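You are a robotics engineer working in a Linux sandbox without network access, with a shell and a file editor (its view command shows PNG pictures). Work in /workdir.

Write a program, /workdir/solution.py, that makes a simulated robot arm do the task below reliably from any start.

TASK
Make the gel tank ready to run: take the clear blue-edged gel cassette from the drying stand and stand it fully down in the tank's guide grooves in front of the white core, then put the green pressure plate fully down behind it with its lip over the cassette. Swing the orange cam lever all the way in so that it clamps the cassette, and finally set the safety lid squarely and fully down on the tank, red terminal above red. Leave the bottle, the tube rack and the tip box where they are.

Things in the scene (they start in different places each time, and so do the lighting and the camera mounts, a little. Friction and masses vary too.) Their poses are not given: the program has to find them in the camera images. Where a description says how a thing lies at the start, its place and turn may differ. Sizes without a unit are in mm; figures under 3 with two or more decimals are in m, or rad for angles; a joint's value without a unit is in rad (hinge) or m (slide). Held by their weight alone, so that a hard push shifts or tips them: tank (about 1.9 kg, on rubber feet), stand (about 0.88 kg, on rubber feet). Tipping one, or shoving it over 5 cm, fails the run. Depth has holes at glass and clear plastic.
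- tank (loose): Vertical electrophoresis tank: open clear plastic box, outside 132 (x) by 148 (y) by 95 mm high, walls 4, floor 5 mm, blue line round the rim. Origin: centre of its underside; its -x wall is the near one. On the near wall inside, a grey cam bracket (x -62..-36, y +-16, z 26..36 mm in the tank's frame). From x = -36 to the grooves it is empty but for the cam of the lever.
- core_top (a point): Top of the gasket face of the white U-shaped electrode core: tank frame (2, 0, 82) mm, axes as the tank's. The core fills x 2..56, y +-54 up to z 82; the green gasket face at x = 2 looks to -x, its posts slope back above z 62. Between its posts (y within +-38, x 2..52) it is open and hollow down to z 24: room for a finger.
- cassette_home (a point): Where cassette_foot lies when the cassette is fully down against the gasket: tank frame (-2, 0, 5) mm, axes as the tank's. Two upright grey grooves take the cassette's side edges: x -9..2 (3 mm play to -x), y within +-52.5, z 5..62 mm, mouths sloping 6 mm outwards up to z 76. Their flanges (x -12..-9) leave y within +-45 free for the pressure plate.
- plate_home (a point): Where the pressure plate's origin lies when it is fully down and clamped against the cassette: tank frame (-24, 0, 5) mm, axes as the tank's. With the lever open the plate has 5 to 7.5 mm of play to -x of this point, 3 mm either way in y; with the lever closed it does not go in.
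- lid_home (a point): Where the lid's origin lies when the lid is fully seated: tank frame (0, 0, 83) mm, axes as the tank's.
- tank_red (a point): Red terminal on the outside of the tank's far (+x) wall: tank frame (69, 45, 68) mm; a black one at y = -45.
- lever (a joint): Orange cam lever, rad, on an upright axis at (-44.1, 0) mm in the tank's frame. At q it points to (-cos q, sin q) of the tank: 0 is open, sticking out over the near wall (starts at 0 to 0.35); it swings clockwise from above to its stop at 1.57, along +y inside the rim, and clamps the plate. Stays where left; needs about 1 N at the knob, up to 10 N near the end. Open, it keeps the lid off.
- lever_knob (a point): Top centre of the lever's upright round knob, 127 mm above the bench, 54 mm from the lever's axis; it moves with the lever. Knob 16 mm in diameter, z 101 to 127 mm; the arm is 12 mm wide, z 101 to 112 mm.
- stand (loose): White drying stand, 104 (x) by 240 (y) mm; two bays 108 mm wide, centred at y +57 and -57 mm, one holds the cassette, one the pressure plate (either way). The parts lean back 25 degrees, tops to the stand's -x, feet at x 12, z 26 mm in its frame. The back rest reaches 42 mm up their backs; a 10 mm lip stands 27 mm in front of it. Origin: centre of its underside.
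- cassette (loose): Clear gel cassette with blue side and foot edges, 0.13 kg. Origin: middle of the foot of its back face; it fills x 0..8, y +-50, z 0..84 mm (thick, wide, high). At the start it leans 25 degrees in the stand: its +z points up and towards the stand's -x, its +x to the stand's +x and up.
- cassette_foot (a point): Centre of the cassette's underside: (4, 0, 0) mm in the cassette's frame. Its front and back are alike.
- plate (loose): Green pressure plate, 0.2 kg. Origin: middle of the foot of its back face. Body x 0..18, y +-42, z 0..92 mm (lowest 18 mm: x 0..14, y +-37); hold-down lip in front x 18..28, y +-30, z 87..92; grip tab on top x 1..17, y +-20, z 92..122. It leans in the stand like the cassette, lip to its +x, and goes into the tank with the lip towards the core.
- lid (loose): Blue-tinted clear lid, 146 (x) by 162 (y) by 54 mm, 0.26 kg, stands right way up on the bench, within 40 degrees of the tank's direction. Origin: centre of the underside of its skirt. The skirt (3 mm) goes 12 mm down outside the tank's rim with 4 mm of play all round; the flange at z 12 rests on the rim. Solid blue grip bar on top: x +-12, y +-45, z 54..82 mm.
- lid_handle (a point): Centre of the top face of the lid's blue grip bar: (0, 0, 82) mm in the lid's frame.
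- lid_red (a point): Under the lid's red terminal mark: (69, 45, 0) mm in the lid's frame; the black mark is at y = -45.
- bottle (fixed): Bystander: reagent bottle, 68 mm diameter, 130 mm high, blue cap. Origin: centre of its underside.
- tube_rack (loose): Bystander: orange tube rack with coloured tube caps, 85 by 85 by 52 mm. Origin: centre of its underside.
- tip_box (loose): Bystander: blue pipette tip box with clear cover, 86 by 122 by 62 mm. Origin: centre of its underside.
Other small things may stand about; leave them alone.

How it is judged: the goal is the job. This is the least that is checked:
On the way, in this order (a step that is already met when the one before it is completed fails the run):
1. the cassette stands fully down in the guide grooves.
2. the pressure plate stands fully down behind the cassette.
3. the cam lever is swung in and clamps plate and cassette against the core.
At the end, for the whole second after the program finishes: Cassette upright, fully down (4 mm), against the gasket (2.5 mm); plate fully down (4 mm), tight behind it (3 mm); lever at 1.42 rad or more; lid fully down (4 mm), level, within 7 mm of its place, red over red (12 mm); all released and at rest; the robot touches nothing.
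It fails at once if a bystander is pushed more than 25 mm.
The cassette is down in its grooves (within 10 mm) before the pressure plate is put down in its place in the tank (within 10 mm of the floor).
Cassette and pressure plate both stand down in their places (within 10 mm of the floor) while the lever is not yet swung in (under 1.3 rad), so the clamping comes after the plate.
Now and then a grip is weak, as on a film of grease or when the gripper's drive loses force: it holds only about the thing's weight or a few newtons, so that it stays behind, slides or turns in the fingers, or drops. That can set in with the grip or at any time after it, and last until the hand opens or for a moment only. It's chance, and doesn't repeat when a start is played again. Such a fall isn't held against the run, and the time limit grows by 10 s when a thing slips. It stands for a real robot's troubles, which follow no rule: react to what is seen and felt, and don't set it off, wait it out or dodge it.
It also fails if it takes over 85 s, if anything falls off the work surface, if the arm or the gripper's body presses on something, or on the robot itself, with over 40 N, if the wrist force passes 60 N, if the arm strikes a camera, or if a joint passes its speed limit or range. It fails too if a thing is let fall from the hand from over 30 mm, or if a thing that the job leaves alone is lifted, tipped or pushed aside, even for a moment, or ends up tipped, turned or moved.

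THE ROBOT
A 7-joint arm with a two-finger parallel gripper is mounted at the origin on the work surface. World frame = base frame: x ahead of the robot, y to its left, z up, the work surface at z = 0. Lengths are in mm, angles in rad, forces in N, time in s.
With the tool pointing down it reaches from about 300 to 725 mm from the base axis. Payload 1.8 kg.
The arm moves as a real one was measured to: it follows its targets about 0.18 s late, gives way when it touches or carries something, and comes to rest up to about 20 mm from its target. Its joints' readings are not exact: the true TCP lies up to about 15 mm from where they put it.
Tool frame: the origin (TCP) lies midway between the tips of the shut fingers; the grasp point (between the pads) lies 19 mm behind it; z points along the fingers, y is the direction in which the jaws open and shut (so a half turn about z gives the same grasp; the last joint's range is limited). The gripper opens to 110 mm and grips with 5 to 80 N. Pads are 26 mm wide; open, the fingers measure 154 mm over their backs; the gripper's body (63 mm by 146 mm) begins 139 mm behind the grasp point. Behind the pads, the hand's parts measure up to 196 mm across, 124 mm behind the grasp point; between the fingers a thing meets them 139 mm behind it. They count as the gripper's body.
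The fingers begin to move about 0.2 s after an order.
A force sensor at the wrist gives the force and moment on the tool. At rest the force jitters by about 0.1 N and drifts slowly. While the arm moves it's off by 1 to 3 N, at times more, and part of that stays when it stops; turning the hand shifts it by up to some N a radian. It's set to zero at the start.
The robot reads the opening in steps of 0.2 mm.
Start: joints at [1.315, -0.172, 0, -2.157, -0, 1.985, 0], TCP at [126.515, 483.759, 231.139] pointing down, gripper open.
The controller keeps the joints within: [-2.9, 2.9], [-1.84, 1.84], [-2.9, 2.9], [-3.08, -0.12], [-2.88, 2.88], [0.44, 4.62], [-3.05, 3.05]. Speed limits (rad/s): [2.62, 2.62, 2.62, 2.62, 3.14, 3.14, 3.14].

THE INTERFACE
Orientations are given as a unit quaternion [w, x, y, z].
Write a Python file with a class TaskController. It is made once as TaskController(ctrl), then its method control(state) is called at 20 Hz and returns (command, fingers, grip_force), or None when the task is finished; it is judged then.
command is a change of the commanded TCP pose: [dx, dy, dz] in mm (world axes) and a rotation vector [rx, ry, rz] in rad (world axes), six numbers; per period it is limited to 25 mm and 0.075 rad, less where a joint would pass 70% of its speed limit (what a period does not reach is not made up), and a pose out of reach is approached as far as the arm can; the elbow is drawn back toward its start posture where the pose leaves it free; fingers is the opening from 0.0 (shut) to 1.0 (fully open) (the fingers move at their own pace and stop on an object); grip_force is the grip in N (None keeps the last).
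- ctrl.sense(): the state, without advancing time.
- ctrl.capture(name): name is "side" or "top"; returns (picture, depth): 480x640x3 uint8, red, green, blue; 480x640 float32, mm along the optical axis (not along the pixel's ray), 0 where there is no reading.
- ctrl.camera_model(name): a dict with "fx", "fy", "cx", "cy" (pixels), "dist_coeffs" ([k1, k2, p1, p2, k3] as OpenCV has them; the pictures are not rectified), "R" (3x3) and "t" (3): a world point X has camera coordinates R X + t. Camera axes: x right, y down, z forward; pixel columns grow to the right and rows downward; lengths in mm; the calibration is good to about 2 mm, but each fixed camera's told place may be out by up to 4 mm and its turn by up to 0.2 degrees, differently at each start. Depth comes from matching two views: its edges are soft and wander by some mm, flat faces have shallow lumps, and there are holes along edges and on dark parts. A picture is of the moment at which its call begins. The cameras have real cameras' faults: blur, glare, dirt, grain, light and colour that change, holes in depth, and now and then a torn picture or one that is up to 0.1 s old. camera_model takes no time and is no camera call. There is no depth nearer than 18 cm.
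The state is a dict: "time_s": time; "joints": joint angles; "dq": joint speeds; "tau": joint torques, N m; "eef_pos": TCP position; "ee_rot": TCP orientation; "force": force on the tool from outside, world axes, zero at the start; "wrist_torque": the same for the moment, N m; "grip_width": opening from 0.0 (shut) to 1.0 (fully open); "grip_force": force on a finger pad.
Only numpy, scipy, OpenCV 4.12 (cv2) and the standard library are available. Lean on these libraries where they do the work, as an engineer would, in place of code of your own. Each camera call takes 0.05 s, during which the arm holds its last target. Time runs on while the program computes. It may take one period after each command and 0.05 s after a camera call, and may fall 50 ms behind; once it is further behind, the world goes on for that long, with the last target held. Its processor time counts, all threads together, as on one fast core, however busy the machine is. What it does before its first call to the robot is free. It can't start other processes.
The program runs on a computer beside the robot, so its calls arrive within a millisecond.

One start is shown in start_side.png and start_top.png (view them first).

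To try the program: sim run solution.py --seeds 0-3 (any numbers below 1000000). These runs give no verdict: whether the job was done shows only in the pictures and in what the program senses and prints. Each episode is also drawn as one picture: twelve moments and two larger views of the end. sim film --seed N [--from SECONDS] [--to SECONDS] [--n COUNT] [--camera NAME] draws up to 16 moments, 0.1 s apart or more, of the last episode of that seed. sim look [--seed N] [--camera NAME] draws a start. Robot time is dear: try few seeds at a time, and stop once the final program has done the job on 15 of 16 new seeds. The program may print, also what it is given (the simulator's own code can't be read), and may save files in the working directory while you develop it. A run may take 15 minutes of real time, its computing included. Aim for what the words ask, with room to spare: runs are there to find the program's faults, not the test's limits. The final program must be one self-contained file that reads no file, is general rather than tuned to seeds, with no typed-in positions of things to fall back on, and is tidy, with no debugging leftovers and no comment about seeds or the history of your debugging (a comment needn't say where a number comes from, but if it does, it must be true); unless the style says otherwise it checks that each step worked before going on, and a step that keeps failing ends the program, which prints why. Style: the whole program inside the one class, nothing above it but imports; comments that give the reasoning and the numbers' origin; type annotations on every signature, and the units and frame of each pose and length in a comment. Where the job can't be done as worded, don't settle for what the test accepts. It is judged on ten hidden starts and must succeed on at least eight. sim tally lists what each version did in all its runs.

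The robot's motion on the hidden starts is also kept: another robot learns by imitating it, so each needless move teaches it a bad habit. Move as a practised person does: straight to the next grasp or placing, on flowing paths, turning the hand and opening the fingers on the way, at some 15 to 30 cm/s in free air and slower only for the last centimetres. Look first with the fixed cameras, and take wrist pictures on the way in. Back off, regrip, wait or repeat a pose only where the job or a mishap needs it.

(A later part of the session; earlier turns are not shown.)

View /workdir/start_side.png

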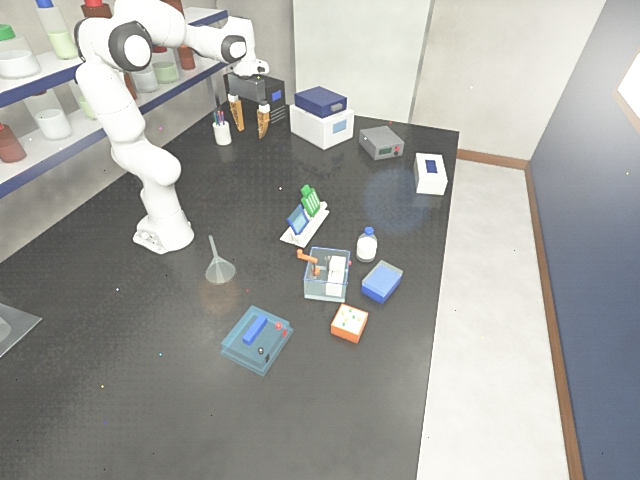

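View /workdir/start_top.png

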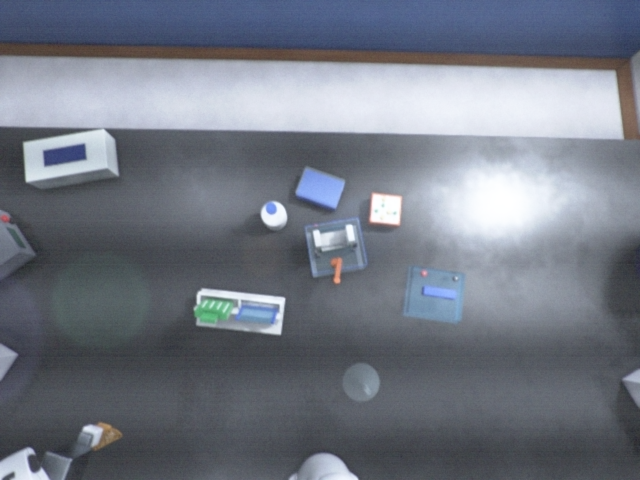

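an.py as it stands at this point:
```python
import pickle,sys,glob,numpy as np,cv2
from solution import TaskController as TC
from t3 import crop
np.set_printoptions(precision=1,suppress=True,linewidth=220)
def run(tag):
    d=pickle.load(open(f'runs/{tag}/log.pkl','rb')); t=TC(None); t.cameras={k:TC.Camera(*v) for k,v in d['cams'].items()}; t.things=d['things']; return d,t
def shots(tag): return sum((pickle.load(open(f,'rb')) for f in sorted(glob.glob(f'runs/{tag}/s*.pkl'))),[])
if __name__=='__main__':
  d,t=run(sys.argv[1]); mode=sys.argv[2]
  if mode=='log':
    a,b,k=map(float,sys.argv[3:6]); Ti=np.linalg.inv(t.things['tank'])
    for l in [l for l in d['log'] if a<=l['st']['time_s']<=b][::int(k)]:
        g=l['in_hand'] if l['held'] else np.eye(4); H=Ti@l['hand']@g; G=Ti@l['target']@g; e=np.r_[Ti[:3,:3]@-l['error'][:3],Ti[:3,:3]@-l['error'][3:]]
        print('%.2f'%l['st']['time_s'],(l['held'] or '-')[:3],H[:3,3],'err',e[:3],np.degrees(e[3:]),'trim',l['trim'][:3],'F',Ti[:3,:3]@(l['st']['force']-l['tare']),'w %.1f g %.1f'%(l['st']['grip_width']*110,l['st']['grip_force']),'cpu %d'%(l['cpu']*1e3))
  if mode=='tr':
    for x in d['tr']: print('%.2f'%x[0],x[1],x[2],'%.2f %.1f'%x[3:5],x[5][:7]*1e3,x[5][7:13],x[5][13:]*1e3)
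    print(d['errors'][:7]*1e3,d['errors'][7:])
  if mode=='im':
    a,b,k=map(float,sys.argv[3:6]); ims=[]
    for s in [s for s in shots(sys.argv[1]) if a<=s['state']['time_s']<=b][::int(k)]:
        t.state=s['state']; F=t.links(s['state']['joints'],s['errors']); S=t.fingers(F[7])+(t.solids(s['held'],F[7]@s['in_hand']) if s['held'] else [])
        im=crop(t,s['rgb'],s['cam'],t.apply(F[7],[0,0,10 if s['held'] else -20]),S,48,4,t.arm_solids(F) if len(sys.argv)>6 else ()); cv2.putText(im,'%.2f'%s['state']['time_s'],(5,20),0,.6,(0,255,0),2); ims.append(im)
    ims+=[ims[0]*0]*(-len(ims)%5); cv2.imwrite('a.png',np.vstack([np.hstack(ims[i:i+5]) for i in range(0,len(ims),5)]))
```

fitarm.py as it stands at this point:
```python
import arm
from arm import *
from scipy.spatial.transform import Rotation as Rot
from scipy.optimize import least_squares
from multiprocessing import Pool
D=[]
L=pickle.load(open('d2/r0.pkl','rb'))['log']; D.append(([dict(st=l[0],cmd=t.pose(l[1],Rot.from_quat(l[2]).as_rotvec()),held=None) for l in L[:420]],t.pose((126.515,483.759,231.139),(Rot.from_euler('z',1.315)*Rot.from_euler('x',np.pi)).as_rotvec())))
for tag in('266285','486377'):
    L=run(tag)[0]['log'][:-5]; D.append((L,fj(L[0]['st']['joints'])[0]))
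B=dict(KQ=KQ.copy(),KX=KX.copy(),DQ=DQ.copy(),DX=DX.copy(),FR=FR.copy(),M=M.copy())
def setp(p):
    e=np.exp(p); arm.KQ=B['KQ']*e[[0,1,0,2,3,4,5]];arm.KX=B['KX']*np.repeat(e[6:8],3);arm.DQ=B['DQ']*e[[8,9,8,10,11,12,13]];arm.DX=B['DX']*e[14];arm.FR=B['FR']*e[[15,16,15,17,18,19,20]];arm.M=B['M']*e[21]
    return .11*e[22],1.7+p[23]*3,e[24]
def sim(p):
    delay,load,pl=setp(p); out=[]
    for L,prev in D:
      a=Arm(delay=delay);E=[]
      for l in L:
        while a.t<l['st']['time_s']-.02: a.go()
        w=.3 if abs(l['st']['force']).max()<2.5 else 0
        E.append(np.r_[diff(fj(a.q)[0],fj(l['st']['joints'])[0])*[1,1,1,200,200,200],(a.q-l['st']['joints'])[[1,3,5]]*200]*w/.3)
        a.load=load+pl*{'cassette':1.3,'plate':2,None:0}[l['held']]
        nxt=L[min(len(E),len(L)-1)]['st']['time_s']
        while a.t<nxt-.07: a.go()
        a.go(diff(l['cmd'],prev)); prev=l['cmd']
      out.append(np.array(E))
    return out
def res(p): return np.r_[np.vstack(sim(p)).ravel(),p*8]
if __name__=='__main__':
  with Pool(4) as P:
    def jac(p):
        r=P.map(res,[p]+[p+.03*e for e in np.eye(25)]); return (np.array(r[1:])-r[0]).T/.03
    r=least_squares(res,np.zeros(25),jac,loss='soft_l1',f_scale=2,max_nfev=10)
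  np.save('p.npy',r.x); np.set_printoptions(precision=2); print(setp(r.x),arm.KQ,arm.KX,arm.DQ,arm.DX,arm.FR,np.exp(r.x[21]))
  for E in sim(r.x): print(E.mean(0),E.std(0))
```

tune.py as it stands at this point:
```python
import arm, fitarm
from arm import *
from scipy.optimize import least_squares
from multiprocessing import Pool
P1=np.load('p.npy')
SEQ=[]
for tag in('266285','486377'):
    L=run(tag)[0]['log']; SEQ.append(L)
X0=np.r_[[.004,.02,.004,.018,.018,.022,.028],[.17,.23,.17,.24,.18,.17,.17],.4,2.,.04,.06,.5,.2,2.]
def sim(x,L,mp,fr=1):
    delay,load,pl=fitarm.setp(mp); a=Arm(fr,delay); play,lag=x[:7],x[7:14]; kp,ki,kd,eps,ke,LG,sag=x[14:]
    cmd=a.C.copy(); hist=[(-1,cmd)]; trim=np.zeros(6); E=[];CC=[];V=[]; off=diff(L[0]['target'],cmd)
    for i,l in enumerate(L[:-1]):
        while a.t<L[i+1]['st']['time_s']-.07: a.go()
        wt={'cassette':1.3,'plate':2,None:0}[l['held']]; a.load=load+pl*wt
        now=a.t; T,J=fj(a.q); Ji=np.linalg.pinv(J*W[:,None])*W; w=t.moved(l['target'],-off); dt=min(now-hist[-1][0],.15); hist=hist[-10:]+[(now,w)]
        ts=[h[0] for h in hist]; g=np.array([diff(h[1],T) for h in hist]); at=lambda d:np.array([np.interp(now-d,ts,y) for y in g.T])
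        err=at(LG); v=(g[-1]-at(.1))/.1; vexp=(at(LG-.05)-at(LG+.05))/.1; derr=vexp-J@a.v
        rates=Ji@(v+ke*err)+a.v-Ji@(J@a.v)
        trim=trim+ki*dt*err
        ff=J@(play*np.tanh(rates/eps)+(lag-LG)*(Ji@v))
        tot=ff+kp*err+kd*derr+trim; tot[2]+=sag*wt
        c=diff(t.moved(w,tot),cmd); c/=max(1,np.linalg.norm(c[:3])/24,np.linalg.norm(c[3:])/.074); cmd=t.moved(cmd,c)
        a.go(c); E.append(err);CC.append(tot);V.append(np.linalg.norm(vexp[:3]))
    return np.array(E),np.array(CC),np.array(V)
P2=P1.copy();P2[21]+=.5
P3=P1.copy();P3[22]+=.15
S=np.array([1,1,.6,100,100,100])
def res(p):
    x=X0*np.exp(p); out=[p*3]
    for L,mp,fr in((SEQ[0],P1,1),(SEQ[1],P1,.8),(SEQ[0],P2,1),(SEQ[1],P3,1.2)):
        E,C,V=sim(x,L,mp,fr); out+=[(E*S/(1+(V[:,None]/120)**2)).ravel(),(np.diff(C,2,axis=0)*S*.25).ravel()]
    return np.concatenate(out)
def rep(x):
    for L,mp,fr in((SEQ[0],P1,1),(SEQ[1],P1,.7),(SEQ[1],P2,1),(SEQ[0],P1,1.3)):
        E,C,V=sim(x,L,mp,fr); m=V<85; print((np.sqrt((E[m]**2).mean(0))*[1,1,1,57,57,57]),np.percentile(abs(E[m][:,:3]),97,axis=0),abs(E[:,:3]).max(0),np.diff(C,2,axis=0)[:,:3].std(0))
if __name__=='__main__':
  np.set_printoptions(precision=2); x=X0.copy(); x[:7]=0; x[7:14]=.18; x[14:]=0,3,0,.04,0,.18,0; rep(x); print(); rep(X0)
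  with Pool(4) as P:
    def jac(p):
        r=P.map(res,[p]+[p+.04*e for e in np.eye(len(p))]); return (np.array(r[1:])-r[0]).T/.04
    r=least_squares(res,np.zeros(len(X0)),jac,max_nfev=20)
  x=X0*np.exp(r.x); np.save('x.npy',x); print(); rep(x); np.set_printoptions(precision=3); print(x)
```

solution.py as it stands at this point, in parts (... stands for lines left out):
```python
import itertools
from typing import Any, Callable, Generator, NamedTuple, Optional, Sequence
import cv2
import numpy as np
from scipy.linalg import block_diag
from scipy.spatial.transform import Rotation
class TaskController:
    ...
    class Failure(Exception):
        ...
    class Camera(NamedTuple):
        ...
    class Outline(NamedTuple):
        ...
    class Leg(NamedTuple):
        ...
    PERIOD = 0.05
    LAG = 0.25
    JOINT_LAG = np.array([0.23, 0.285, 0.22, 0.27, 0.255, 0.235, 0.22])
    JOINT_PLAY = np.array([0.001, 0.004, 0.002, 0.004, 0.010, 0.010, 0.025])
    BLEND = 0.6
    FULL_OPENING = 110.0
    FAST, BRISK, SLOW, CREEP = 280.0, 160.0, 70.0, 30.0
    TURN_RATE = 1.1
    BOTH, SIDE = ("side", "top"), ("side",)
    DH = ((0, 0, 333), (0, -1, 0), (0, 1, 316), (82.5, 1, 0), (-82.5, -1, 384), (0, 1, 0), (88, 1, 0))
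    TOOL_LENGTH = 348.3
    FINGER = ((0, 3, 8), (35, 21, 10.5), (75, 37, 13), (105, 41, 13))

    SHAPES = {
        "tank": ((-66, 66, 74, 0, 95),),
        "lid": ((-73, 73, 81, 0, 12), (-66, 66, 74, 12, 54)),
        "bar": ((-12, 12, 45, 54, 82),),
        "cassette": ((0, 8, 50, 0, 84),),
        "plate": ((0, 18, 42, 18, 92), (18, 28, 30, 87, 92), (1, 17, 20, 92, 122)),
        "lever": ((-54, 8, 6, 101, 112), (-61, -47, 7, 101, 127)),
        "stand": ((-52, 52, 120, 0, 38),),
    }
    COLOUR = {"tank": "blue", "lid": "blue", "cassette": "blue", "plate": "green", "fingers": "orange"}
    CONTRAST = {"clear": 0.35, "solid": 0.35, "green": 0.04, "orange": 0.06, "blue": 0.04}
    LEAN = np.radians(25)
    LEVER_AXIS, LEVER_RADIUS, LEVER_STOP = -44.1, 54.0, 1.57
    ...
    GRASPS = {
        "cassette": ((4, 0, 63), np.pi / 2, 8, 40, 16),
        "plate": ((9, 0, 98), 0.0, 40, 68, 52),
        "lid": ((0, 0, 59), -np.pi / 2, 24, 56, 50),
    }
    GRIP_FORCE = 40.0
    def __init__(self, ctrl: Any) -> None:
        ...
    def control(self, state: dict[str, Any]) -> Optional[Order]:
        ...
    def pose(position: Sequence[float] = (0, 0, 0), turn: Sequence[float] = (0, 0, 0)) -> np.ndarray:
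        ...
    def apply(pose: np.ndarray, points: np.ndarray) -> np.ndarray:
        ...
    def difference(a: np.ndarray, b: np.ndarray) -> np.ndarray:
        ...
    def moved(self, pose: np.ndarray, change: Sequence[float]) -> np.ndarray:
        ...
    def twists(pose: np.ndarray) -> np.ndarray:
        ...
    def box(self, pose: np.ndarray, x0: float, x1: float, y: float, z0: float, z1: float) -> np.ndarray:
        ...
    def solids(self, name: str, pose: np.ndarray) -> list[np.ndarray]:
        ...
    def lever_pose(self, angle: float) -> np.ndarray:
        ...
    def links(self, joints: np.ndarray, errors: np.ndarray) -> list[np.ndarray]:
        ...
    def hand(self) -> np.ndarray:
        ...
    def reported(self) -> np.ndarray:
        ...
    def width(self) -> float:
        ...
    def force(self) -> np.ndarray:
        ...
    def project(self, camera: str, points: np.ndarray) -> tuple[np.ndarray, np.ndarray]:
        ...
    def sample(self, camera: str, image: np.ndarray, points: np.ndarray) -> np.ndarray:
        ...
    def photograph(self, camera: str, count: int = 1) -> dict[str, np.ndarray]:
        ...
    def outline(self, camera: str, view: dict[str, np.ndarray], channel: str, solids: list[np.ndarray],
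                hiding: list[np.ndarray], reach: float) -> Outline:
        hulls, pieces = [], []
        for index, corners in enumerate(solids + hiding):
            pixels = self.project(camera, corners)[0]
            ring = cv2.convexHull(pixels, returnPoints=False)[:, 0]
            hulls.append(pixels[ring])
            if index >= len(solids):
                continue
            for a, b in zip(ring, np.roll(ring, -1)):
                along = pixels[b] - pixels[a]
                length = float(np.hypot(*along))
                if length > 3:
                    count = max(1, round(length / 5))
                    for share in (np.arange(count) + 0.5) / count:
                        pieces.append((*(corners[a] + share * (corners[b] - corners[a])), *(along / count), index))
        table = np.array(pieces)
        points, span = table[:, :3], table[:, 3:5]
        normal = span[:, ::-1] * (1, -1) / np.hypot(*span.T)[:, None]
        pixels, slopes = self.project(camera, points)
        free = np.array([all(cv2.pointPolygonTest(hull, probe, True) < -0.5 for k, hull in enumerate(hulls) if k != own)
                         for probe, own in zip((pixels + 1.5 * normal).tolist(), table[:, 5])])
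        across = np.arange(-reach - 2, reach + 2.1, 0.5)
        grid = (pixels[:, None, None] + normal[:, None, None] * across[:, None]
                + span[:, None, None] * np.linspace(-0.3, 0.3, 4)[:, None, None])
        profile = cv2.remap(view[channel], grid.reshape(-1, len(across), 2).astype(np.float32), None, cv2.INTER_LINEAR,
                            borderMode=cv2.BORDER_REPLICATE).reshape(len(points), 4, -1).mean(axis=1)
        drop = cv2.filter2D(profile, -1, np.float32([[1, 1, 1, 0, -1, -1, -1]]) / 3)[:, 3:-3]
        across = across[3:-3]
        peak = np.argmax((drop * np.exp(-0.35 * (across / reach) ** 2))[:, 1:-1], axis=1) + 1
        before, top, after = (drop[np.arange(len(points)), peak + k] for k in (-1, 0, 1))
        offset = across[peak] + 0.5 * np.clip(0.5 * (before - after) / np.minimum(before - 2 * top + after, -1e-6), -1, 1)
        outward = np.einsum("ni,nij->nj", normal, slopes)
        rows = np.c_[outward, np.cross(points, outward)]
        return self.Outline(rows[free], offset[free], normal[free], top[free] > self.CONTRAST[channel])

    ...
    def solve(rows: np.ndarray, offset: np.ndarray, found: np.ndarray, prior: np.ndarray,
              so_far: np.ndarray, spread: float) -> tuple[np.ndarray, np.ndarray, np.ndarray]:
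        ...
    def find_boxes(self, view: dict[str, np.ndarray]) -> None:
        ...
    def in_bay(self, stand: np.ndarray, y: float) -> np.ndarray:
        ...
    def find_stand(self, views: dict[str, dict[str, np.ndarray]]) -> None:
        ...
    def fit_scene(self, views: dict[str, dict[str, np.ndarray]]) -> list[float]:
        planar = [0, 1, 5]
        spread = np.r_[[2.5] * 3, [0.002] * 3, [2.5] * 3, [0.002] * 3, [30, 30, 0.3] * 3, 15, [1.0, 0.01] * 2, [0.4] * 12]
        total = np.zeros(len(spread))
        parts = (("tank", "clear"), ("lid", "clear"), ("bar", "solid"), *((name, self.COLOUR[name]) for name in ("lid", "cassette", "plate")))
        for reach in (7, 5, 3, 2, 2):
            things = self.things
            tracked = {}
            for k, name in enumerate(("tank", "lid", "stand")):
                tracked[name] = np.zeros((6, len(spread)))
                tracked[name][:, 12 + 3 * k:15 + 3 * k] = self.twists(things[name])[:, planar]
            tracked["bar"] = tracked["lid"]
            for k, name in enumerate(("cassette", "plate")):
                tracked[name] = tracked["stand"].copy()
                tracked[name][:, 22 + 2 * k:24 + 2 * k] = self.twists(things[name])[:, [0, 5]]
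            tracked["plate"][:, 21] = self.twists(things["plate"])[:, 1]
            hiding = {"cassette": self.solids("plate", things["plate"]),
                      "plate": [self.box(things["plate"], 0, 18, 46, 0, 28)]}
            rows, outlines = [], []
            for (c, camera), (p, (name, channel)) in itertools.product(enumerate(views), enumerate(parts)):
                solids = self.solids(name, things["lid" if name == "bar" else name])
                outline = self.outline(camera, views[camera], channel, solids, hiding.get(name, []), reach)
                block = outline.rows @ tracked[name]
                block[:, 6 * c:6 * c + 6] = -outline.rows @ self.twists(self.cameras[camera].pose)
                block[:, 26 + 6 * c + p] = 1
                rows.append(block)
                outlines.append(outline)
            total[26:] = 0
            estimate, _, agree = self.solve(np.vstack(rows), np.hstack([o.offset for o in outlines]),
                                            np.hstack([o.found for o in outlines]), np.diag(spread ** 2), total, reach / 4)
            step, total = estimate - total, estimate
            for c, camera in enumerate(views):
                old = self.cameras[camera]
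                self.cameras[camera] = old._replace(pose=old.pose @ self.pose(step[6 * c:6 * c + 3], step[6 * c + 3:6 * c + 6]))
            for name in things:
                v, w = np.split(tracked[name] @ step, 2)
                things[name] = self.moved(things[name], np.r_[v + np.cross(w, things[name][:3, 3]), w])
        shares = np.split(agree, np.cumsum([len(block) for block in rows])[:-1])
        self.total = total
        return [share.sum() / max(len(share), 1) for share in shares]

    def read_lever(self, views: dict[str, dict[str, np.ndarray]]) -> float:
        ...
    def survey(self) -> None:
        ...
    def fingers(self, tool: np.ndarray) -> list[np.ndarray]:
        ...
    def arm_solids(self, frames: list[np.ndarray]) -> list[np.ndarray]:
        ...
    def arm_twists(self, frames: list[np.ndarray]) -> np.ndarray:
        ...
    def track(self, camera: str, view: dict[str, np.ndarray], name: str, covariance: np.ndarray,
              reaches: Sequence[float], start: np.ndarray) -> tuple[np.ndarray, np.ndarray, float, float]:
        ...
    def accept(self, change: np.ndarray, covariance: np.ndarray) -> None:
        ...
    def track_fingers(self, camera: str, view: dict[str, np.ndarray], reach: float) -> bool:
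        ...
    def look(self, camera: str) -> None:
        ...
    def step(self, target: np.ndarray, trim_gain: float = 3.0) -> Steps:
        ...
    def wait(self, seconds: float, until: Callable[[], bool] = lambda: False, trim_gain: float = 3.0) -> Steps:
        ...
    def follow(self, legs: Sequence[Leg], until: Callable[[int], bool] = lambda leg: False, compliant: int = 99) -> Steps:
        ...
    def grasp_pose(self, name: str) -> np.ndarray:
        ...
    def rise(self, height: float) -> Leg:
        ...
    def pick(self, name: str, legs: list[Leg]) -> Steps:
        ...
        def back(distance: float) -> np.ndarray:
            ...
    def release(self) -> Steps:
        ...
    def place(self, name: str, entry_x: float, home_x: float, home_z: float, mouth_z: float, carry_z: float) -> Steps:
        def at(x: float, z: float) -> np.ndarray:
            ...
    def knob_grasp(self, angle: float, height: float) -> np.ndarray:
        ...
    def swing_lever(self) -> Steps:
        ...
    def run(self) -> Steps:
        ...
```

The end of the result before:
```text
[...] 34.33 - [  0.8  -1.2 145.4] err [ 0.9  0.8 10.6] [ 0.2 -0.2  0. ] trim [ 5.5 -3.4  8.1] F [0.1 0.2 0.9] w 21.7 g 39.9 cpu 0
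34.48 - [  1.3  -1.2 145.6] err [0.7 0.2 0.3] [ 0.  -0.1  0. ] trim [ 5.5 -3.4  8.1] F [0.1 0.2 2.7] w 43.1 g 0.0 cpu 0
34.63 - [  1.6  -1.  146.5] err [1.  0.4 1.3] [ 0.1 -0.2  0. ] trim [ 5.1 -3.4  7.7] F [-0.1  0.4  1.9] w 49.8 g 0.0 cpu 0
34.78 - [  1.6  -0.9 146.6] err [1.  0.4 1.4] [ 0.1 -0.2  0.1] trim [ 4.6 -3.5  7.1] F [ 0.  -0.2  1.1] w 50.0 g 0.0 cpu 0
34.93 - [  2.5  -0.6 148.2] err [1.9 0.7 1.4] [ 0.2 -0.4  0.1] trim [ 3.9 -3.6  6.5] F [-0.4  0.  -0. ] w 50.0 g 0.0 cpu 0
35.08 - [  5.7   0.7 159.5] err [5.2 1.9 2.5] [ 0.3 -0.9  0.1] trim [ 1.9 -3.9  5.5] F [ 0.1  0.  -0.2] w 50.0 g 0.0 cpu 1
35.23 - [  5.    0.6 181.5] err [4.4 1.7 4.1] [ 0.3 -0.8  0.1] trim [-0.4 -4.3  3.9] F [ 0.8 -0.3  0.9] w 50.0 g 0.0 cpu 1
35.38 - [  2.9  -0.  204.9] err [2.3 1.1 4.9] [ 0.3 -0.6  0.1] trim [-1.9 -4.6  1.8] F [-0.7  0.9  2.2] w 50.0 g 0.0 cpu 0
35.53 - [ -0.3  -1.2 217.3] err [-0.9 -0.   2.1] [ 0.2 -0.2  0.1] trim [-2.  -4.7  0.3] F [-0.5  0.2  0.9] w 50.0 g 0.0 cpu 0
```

```bash
cd /workdir; cat > t7.py <<'E'
from an import *
np.set_printoptions(precision=2)
d,t=run('266285'); Ri=t.things['tank'][:3,:3].T
for l in d['log'][-8:]: print(l['st']['time_s'],Ri@l['st']['force'],Ri@l['st']['wrist_torque'])
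print(t.things['tank'])
d,t=run('502277'); Ri=t.things['tank'][:3,:3].T
for l in [l for l in d['log'] if 23<l['st']['time_s']<27][::4]: print('%.2f'%l['st']['time_s'],t.apply(np.linalg.inv(t.things['tank']),l['hand'][:3,3]),Ri@l['st']['force'],Ri@l['st']['wrist_torque'])
for tag in('266285','486377','502277'): d,t=run(tag); print(d['errors'][:7]*1e3,d['errors'][7:])
E
python3 t7.py; python3 an.py 502277 im 14 36 2
```

View /workdir/a.png

```text
19.75 [ 0.19 -0.79 -1.99] [ 0.03 -0.05 -0.  ]
19.8 [ 0.15 -0.2  -2.18] [ 0.03 -0.05 -0.01]
19.85 [ 0.3  -0.94 -2.64] [ 0.02 -0.05 -0.  ]
19.9 [-0.19 -1.   -2.14] [ 0.02 -0.06 -0.  ]
19.95 [ 0.58 -1.13 -1.94] [ 0.   -0.06  0.  ]
20.0 [ 0.87 -0.3  -2.41] [ 0.03 -0.06 -0.01]
20.05 [ 0.54 -0.95 -2.79] [ 0.03 -0.06 -0.  ]
20.1 [ 1.07 -1.07 -2.34] [ 0.03 -0.06 -0.  ]
[[  0.97   0.24   0.   521.73]
 [ -0.24   0.97   0.    75.23]
 [  0.     0.     1.     0.  ]
 [  0.     0.     0.     1.  ]]
23.03 [-100.15   -1.67  110.42] [-0.2  -0.32 -0.17] [ 0.03 -0.04 -0.  ]
23.23 [-99.65  -0.79 108.61] [-0.02 -0.11  0.43] [ 0.02 -0.03 -0.01]
23.43 [-99.88   0.05 108.66] [-1.31  3.51 -0.2 ] [1.71 0.45 0.03]
23.63 [-99.95   1.03 108.62] [-0.79 -0.36  1.24] [-0.04  0.18 -0.01]
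23.83 [-100.01    1.15  108.58] [-0.27 -0.44  1.69] [0.02 0.06 0.06]
24.03 [-99.69   4.94 108.58] [-2.67 -0.99  2.78] [-0.01  0.82  0.08]
24.23 [-98.05  14.62 108.6 ] [-4.12 -0.89  5.36] [-0.04  1.29  0.05]
24.43 [-93.87  26.12 108.61] [-4.44 -0.72  5.14] [-0.04  1.35  0.  ]
24.63 [-87.5   36.25 108.61] [-4.12 -0.44  5.49] [ 0.06  1.31 -0.02]
24.83 [-79.31  44.63 108.59] [-4.51  1.37  6.23] [ 0.24  1.22 -0.04]
25.03 [-70.46  50.64 108.59] [-4.2   1.27  6.49] [ 0.3   1.08 -0.06]
25.23 [-63.36  53.85 108.6 ] [-3.03  1.44  7.1 ] [ 0.52  1.03 -0.05]
25.43 [-57.48  55.64 108.61] [-3.75  1.93  7.27] [ 0.73  0.99 -0.03]
25.63 [-51.84  56.71 108.61] [-3.52  2.63  8.19] [ 0.92  0.98 -0.  ]
25.83 [-46.38  57.2  108.62] [-3.44  3.08  8.13] [ 1.08  0.92 -0.03]
26.03 [-43.78  57.16 108.61] [-3.27  3.83  8.21] [ 1.26  0.93 -0.02]
26.23 [-43.79  57.11 108.59] [-3.35  4.11  8.79] [ 1.47  0.97 -0.03]
26.43 [-43.79  57.05 108.56] [-3.48  4.63  9.14] [ 1.61  0.99 -0.03]
26.63 [-42.64  51.36 105.14] [0.22 0.71 1.15] [ 0.04 -0.13  0.01]
26.83 [-43.19  42.97  95.07] [-0.11 -0.36 -0.82] [-0.   -0.11  0.01]
[ 3.26  2.47  1.94  1.18 15.65 -5.99 -7.45] [ 0.33  2.73 -4.86]
[ 7.52  5.01 -1.46  0.87 21.33 -9.4   1.75] [-1.92  4.97 -1.39]
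[10.56  3.8   1.    2.73  8.65 -3.39  5.99] [-0.78  3.2  -4.56]
```

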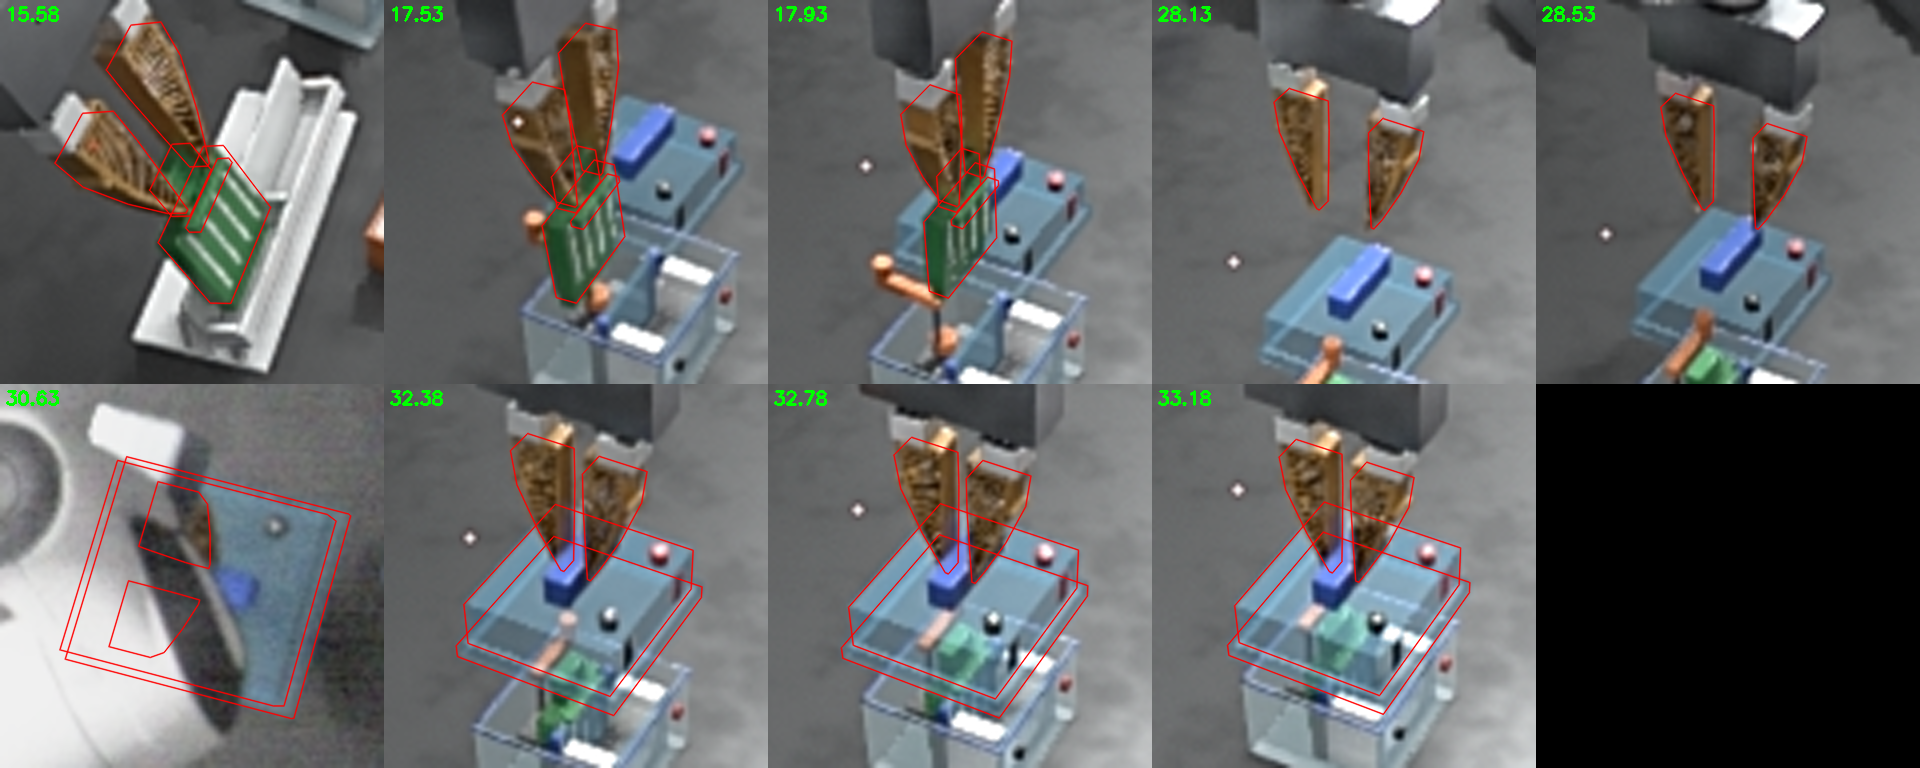

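```bash
cd /workdir; python3 - <<'E'
s=open('solution.py').read()
s=s.replace('"plate": ((0, 18, 42, 18, 92),','"plate": ((0, 14, 37, 0, 18), (0, 18, 42, 18, 92),').replace('[self.box(things["plate"], 0, 18, 46, 0, 28)]','[self.box(things["plate"], -1, 18, 46, -2, 22)]')
open('solution.py','w').write(s)
E
cat > bun.py <<'E'
import pickle,glob,os,sys,numpy as np,cv2
src=open('solution.py').read().replace("        return self.Outline(rows[free]","        self._pts=points[free]\n        return self.Outline(rows[free]")
exec(src); TC=TaskController
from an import shots
np.set_printoptions(precision=1,suppress=True,linewidth=220)
class One:
    def __init__(s,x): s.x=x
    def capture(s,n): return s.x['rgb'],s.x['depth']
R=[]
for tag in sorted(os.listdir('runs')):
    d=pickle.load(open(f'runs/{tag}/log.pkl','rb')); t=TC(None); t.cameras={k:TC.Camera(*v) for k,v in d['cams'].items()}; t.things=d['things']; S=[]
    for x in shots(tag)[2:]:
        if x['state']['time_s']<.4 and x['state']['time_s']>.12: continue
        t.ctrl=One(x); v=t.photograph(x['cam']); S.append(dict(state=x['state'],cam=x['cam'],view={'orange':v['orange']},held=x['held'],in_hand=x['in_hand'],lever=x['lever']))
    t.errors=d['errors'].copy(); R.append((tag,t,S))
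F=np.array(TC.FINGER,float); inner=0
NS=4+4+1+6
for it in range(6):
    A=[];B=[];I=[]; n=NS+10*len(R)
    TC.FINGER=F
    for r,(tag,t,S) in enumerate(R):
        for k,x in enumerate(S):
            t.state=x['state']; fr=t.links(t.state['joints'],t.errors); T=fr[7]; hid=t.arm_solids(fr)+t.solids('lever',t.lever_pose(x['lever']))
            if x['held']: hid+=t.solids('bar' if x['held']=='lid' else x['held'],T@x['in_hand'])
            o=t.outline(x['cam'],x['view'],'orange',t.fingers(T),hid,2.5 if it<2 else 2)
            if o.found.sum()<5: continue
            P=t.apply(np.linalg.inv(T),t._pts); a=o.rows[:,:3]@T[:3,:3]; back=-P[:,2]; bs=np.array([np.interp(back,F[:,0],e) for e in np.eye(4)]).T
            fy=(abs(P[:,1])-t.width()/2)/(bs@F[:,1]); row=np.zeros((len(P),n))
            row[:,:4]=bs*(fy*np.sign(P[:,1])*a[:,1])[:,None]; row[:,4:8]=bs*(P[:,0]/(bs@F[:,2])*a[:,0])[:,None]; row[:,8]=-a[:,2]*bs[:,0]
            c=9+3*(x['cam']=='top'); row[:,c]=1; row[:,c+1:c+3]=o.normal
            row[:,NS+10*r:NS+10*r+10]=o.rows@t.arm_twists(fr); A.append(row[o.found]);B.append(o.offset[o.found]);I+=[(r,k)]*o.found.sum()
    A=np.vstack(A);B=np.hstack(B);I=np.array(I)
    sp=np.r_[[1,3,3,3],[2]*4,1e-3 if len(sys.argv)<2 else 2,[.5,.3,.3]*2,np.tile(np.r_[[.01]*7,[1.5]*3],len(R))]; x0=np.r_[np.zeros(NS),np.hstack([t.errors for _,t,_ in R])]; w=np.ones(len(B))
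    for _ in range(5):
        s=np.linalg.solve((A.T*w)@A+np.diag(sp**-2.),(A.T*w)@B-x0/sp**2); res=B-A@s; w=1/(1+(res/.5)**2)
    F=F.copy();F[:,1]+=s[:4];F[:,2]+=s[4:8];F[0,0]+=s[8]
    for r,(_,t,_) in enumerate(R): t.errors=t.errors+s[NS+10*r:NS+10*r+10]
print(F,s[9:15]*10,np.median(abs(res)))
for r,(tag,t,S) in enumerate(R):
    print(tag,t.errors[:7]*1e3,t.errors[7:],'tank',t.links(np.array([0,.2,0,-2,0,2.2,0]),t.errors)[7][:3,3]-t.links(np.array([0,.2,0,-2,0,2.2,0]),np.zeros(10))[7][:3,3])
    if r<2:
      for k in np.unique(I[I[:,0]==r][:,1])[::2]:
        m=(I[:,0]==r)&(I[:,1]==k); c=9+3*(S[k]['cam']=='top'); a=A[m][:,c:c+3]; print('   %.2f'%S[k]['state']['time_s'],S[k]['cam'],S[k]['held'],m.sum(),10*np.linalg.solve((a.T*w[m])@a+.3*np.eye(3),(a.T*w[m])@res[m]))
E=np.array([t.errors for _,t,_ in R]); print(E.mean(0)*np.r_[[1e3]*7,1,1,1],E.std(0)*np.r_[[1e3]*7,1,1,1])
E
OMP_NUM_THREADS=1 python3 bun.py
```

```text
[[  0.    3.8  11.9]
 [ 35.   18.5  12.3]
 [ 75.   36.1  11.9]
 [105.   39.8  12.7]] [-4.   1.6  0.9  0.8 -4.6  1.8] 0.2634503431259255
266285 [ 3.7  6.   4.2  2.1 15.4 -6.5  1.4] [-0.2  0.8  0.4] tank [-2.7  9.1 -2.8]
   0.10 side None 22 [2.5 0.  0. ]
   3.95 top None 5 [ 1.2  1.9 -2.1]
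   4.35 top None 5 [ 0.3 -0.4  0.8]
   7.75 side cassette 8 [-0.7  0.   0.6]
   8.15 side cassette 9 [-1.6  0.1  2.8]
   8.55 side cassette 8 [-1.9  0.5  0.2]
   13.65 side None 29 [-1.4  1.5  1. ]
   14.05 side None 28 [-1.4  2.1  1. ]
   15.95 side plate 19 [-1.  -0.4  1.6]
   18.15 side plate 12 [-0.8  1.4  0.1]
   18.55 side plate 11 [0.1 1.8 0.3]
486377 [ 7.1  7.5 -2.3 -1.8 21.2 -7.7  5. ] [-1.7  3.5 -0.2] tank [-7.  11.1 -6. ]
   0.10 side None 21 [ 1.5 -2.5 -2. ]
   4.70 top None 19 [ 0.7 -3.  -1.6]
   5.10 top None 17 [-1.6 -4.3 -1.5]
   9.60 side cassette 11 [ 1.7  0.7 -1.4]
   10.00 side cassette 10 [ 1.   0.5 -2.4]
   10.40 side cassette 10 [ 1.2  0.2 -1.3]
   15.70 side None 26 [-3.1  1.8  1.3]
   16.10 side None 26 [-2.4  2.8  1.6]
   18.00 side plate 19 [-2.8  4.1  2.9]
   20.40 side plate 11 [-0.4  1.8 -1.6]
   20.80 side plate 11 [ 0.5  2.8 -0.7]
   30.95 side None 21 [ 1.9 -0.2  0.5]
   31.35 side None 20 [0.5 0.1 2.6]
   33.25 side lid 13 [ 0.6 -1.   1.1]
   35.35 side lid 12 [ 1.5  0.5 -4.6]
   35.75 side lid 12 [ 1.   0.  -2.1]
   36.15 side lid 12 [ 0.6  0.7 -2.1]
502277 [ 9.1  8.3  4.6  2.9 11.  -7.3  1. ] [ 1.3 -0.3 -0.6] tank [-1.6 10.5 -4.9]
[ 6.6  7.3  2.2  1.1 15.8 -7.2  2.5 -0.2  1.3 -0.2] [2.3 1.  3.1 2.1 4.2 0.5 1.8 1.2 1.6 0.4]
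```

```bash
cd /workdir; python3 - <<'E'
s=open('fitarm.py').read()
s=s.replace("for tag in('266285','486377'):\n    L=run(tag)[0]['log'][:-5]","for tag in('266285','486377','502277'):\n    L=pickle.load(open(f'keep/{tag}.pkl','rb'))['log'][:-2]")
s=s.replace("w=.3 if abs(l['st']['force']).max()<2.5 else 0","ct=abs(l['st']['force']-[0,0,-{'cassette':1.3,'plate':2,'lid':2.5,None:0}[l['held']]]).max()>2.8 or (l['held'] is None and l['st']['grip_force']>2); w=0 if ct else .3\n        if ct: a.q=l['st']['joints'].copy(); a.v=l['st']['dq'].copy()")
s=s.replace("{'cassette':1.3,'plate':2,None:0}","{'cassette':1.3,'plate':2,'lid':2.5,None:0}").replace("e[[15,16,15,17,18,19,20]]","e[[15,16,25,17,18,19,20]]").replace("e[[0,1,0,2,3,4,5]]","e[[0,1,26,2,3,4,5]]").replace("np.eye(25)","np.eye(27)").replace("np.zeros(25)","np.r_[np.load('p.npy')[:25],-.3,.1]").replace("L[:420]","L[:300]").replace("max_nfev=10","max_nfev=14")
open('fitarm.py','w').write(s)
E
mkdir -p keep; for t in 266285 486377 502277; do cp runs/$t/log.pkl keep/$t.pkl; done; time OMP_NUM_THREADS=1 python3 fitarm.py
```

```text
(np.float64(0.06980180781933196), np.float64(1.5138201119736547), np.float64(0.48660468004342056)) [143.12  28.02 108.16  12.15  85.75  23.73   9.47] [147.46 147.46 147.46  12.45  12.45  12.45] [15.84  5.7  11.64  2.58  7.7   2.36  0.99] [11.82 11.82 11.82  1.72  1.72  1.72] [0.56 0.54 0.38 0.43 2.01 0.54 0.43] 0.5691182670165503
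[-0.13 -0.74  0.07 -0.57  0.17  0.18 -0.48 -0.   -0.4 ] [0.96 0.82 1.3  0.36 0.55 0.29 0.54 0.37 0.74]
[-0.18 -1.26 -0.07 -0.58  0.34 -0.07  2.14  0.04  0.26] [1.62 2.07 1.9  1.24 0.8  0.44 4.2  0.95 1.48]
[-0.32 -1.09  0.08 -0.4   0.29  0.14  4.26 -0.5   2.31] [ 1.85  1.97  2.14  1.13  0.86  1.13 10.68  1.51  6.51]
[ 0.01 -0.68  0.05 -0.13  0.23 -0.13  0.18  0.21 -0.3 ] [1.21 1.53 1.44 0.63 0.64 0.47 0.95 0.68 0.47]

real	3m3.880s
user	9m4.422s
sys	0m0.200s
```

```bash
cd /workdir; python3 - <<'E'
s=open('tune.py').read()
s=s.replace("for tag in('266285','486377'):\n    L=run(tag)[0]['log']; SEQ.append(L)","for tag in('502277','486377'):\n    L=pickle.load(open(f'keep/{tag}.pkl','rb'))['log']; SEQ.append(L)")
s=s.replace("{'cassette':1.3,'plate':2,None:0}","{'cassette':1.3,'plate':2,'lid':2.5,None:0}")
a=s.index("X0=");b=s.index("def sim")
s=s[:a]+"X0=np.r_[[.002,.008,.002,.008,.01,.015,.025],[.23,.27,.22,.26,.25,.23,.22],.45,2.5,.05,.06,.7,.25,1.5,1.,6.]\n"+s[b:]
s=s.replace("kp,ki,kd,eps,ke,LG,sag=x[14:]","kp,ki,kd,eps,ke,LG,sag,boost,v0=x[14:]").replace("+a.v-Ji@(J@a.v)","").replace("trim=trim+ki*dt*err","trim=trim+ki*dt*err*(1+boost*np.exp(-(derr/v0*[1,1,1,300,300,300])**2))")
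s=s.replace("hist=hist[-10:]+[(now,w)]","hist=[(now-1,w),(now,w)] if i and np.linalg.norm(diff(l['target'],L[i-1]['target'])[:3])>1 and L[i-1]['held'] and not l['held'] else hist[-10:]+[(now,w)]")
s=s.replace("x=X0.copy(); x[:7]=0; x[7:14]=.18; x[14:]=0,3,0,.04,0,.18,0;","x=np.r_[[.001,.004,.002,.004,.01,.01,.025],[.23,.285,.22,.27,.255,.235,.22],.45,3,.05,.06,0,.25,0,0,1];").replace("max_nfev=20","max_nfev=14").replace("S=np.array([1,1,.6","S=np.array([1,1,.5")
open('tune.py','w').write(s)
E
time OMP_NUM_THREADS=1 python3 tune.py
```

```text
[1.45 0.93 1.91 0.31 0.22 0.27] [3.47 2.38 4.96] [7.98 4.38 7.42] [0.71 0.53 0.79]
[1.15 0.88 1.86 0.25 0.18 0.25] [2.69 2.23 4.39] [5.06 7.27 6.84] [0.65 0.57 0.8 ]
[1.77 1.27 2.   0.36 0.27 0.28] [4.56 3.18 4.79] [ 8.06  8.35 12.16] [0.69 0.57 0.81]
[1.7  1.11 2.05 0.36 0.25 0.3 ] [4.11 2.84 5.65] [8.74 5.45 7.43] [0.71 0.57 0.79]

[1.43 0.83 1.92 0.28 0.22 0.24] [3.65 2.17 5.51] [8.47 4.08 7.9 ] [1.03 0.62 1.01]
[1.22 0.8  1.79 0.24 0.18 0.23] [3.09 2.18 4.12] [5.84 8.04 8.  ] [0.97 0.71 1.02]
[1.81 1.24 2.08 0.34 0.26 0.26] [4.76 3.31 4.42] [ 9.08  9.35 13.43] [1.01 0.72 1.03]
[1.66 0.99 2.05 0.31 0.25 0.28] [4.13 2.71 5.67] [9.28 5.3  7.9 ] [1.04 0.65 1.01]

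[0.98 0.75 1.66 0.2  0.15 0.2 ] [2.57 1.79 4.74] [6.85 4.17 7.02] [0.99 0.93 0.96]
[0.8  0.78 1.52 0.2  0.14 0.17] [2.05 2.18 3.86] [3.77 8.13 6.95] [1.05 1.12 1.06]
[1.11 1.04 1.78 0.28 0.22 0.19] [2.84 2.55 4.22] [ 6.63  8.56 12.92] [1.16 1.08 1.12]
[1.12 0.86 1.86 0.23 0.18 0.23] [2.64 2.05 5.17] [7.68 6.17 7.03] [1.04 1.03 0.95]
[0.001 0.001 0.001 0.006 0.015 0.009 0.016 0.238 0.308 0.233 0.288 0.238 0.271 0.235 0.746 3.557 0.085 0.093 7.966 0.279 1.901 0.503 2.541]

real	6m43.154s
user	23m16.408s
sys	0m0.435s
```

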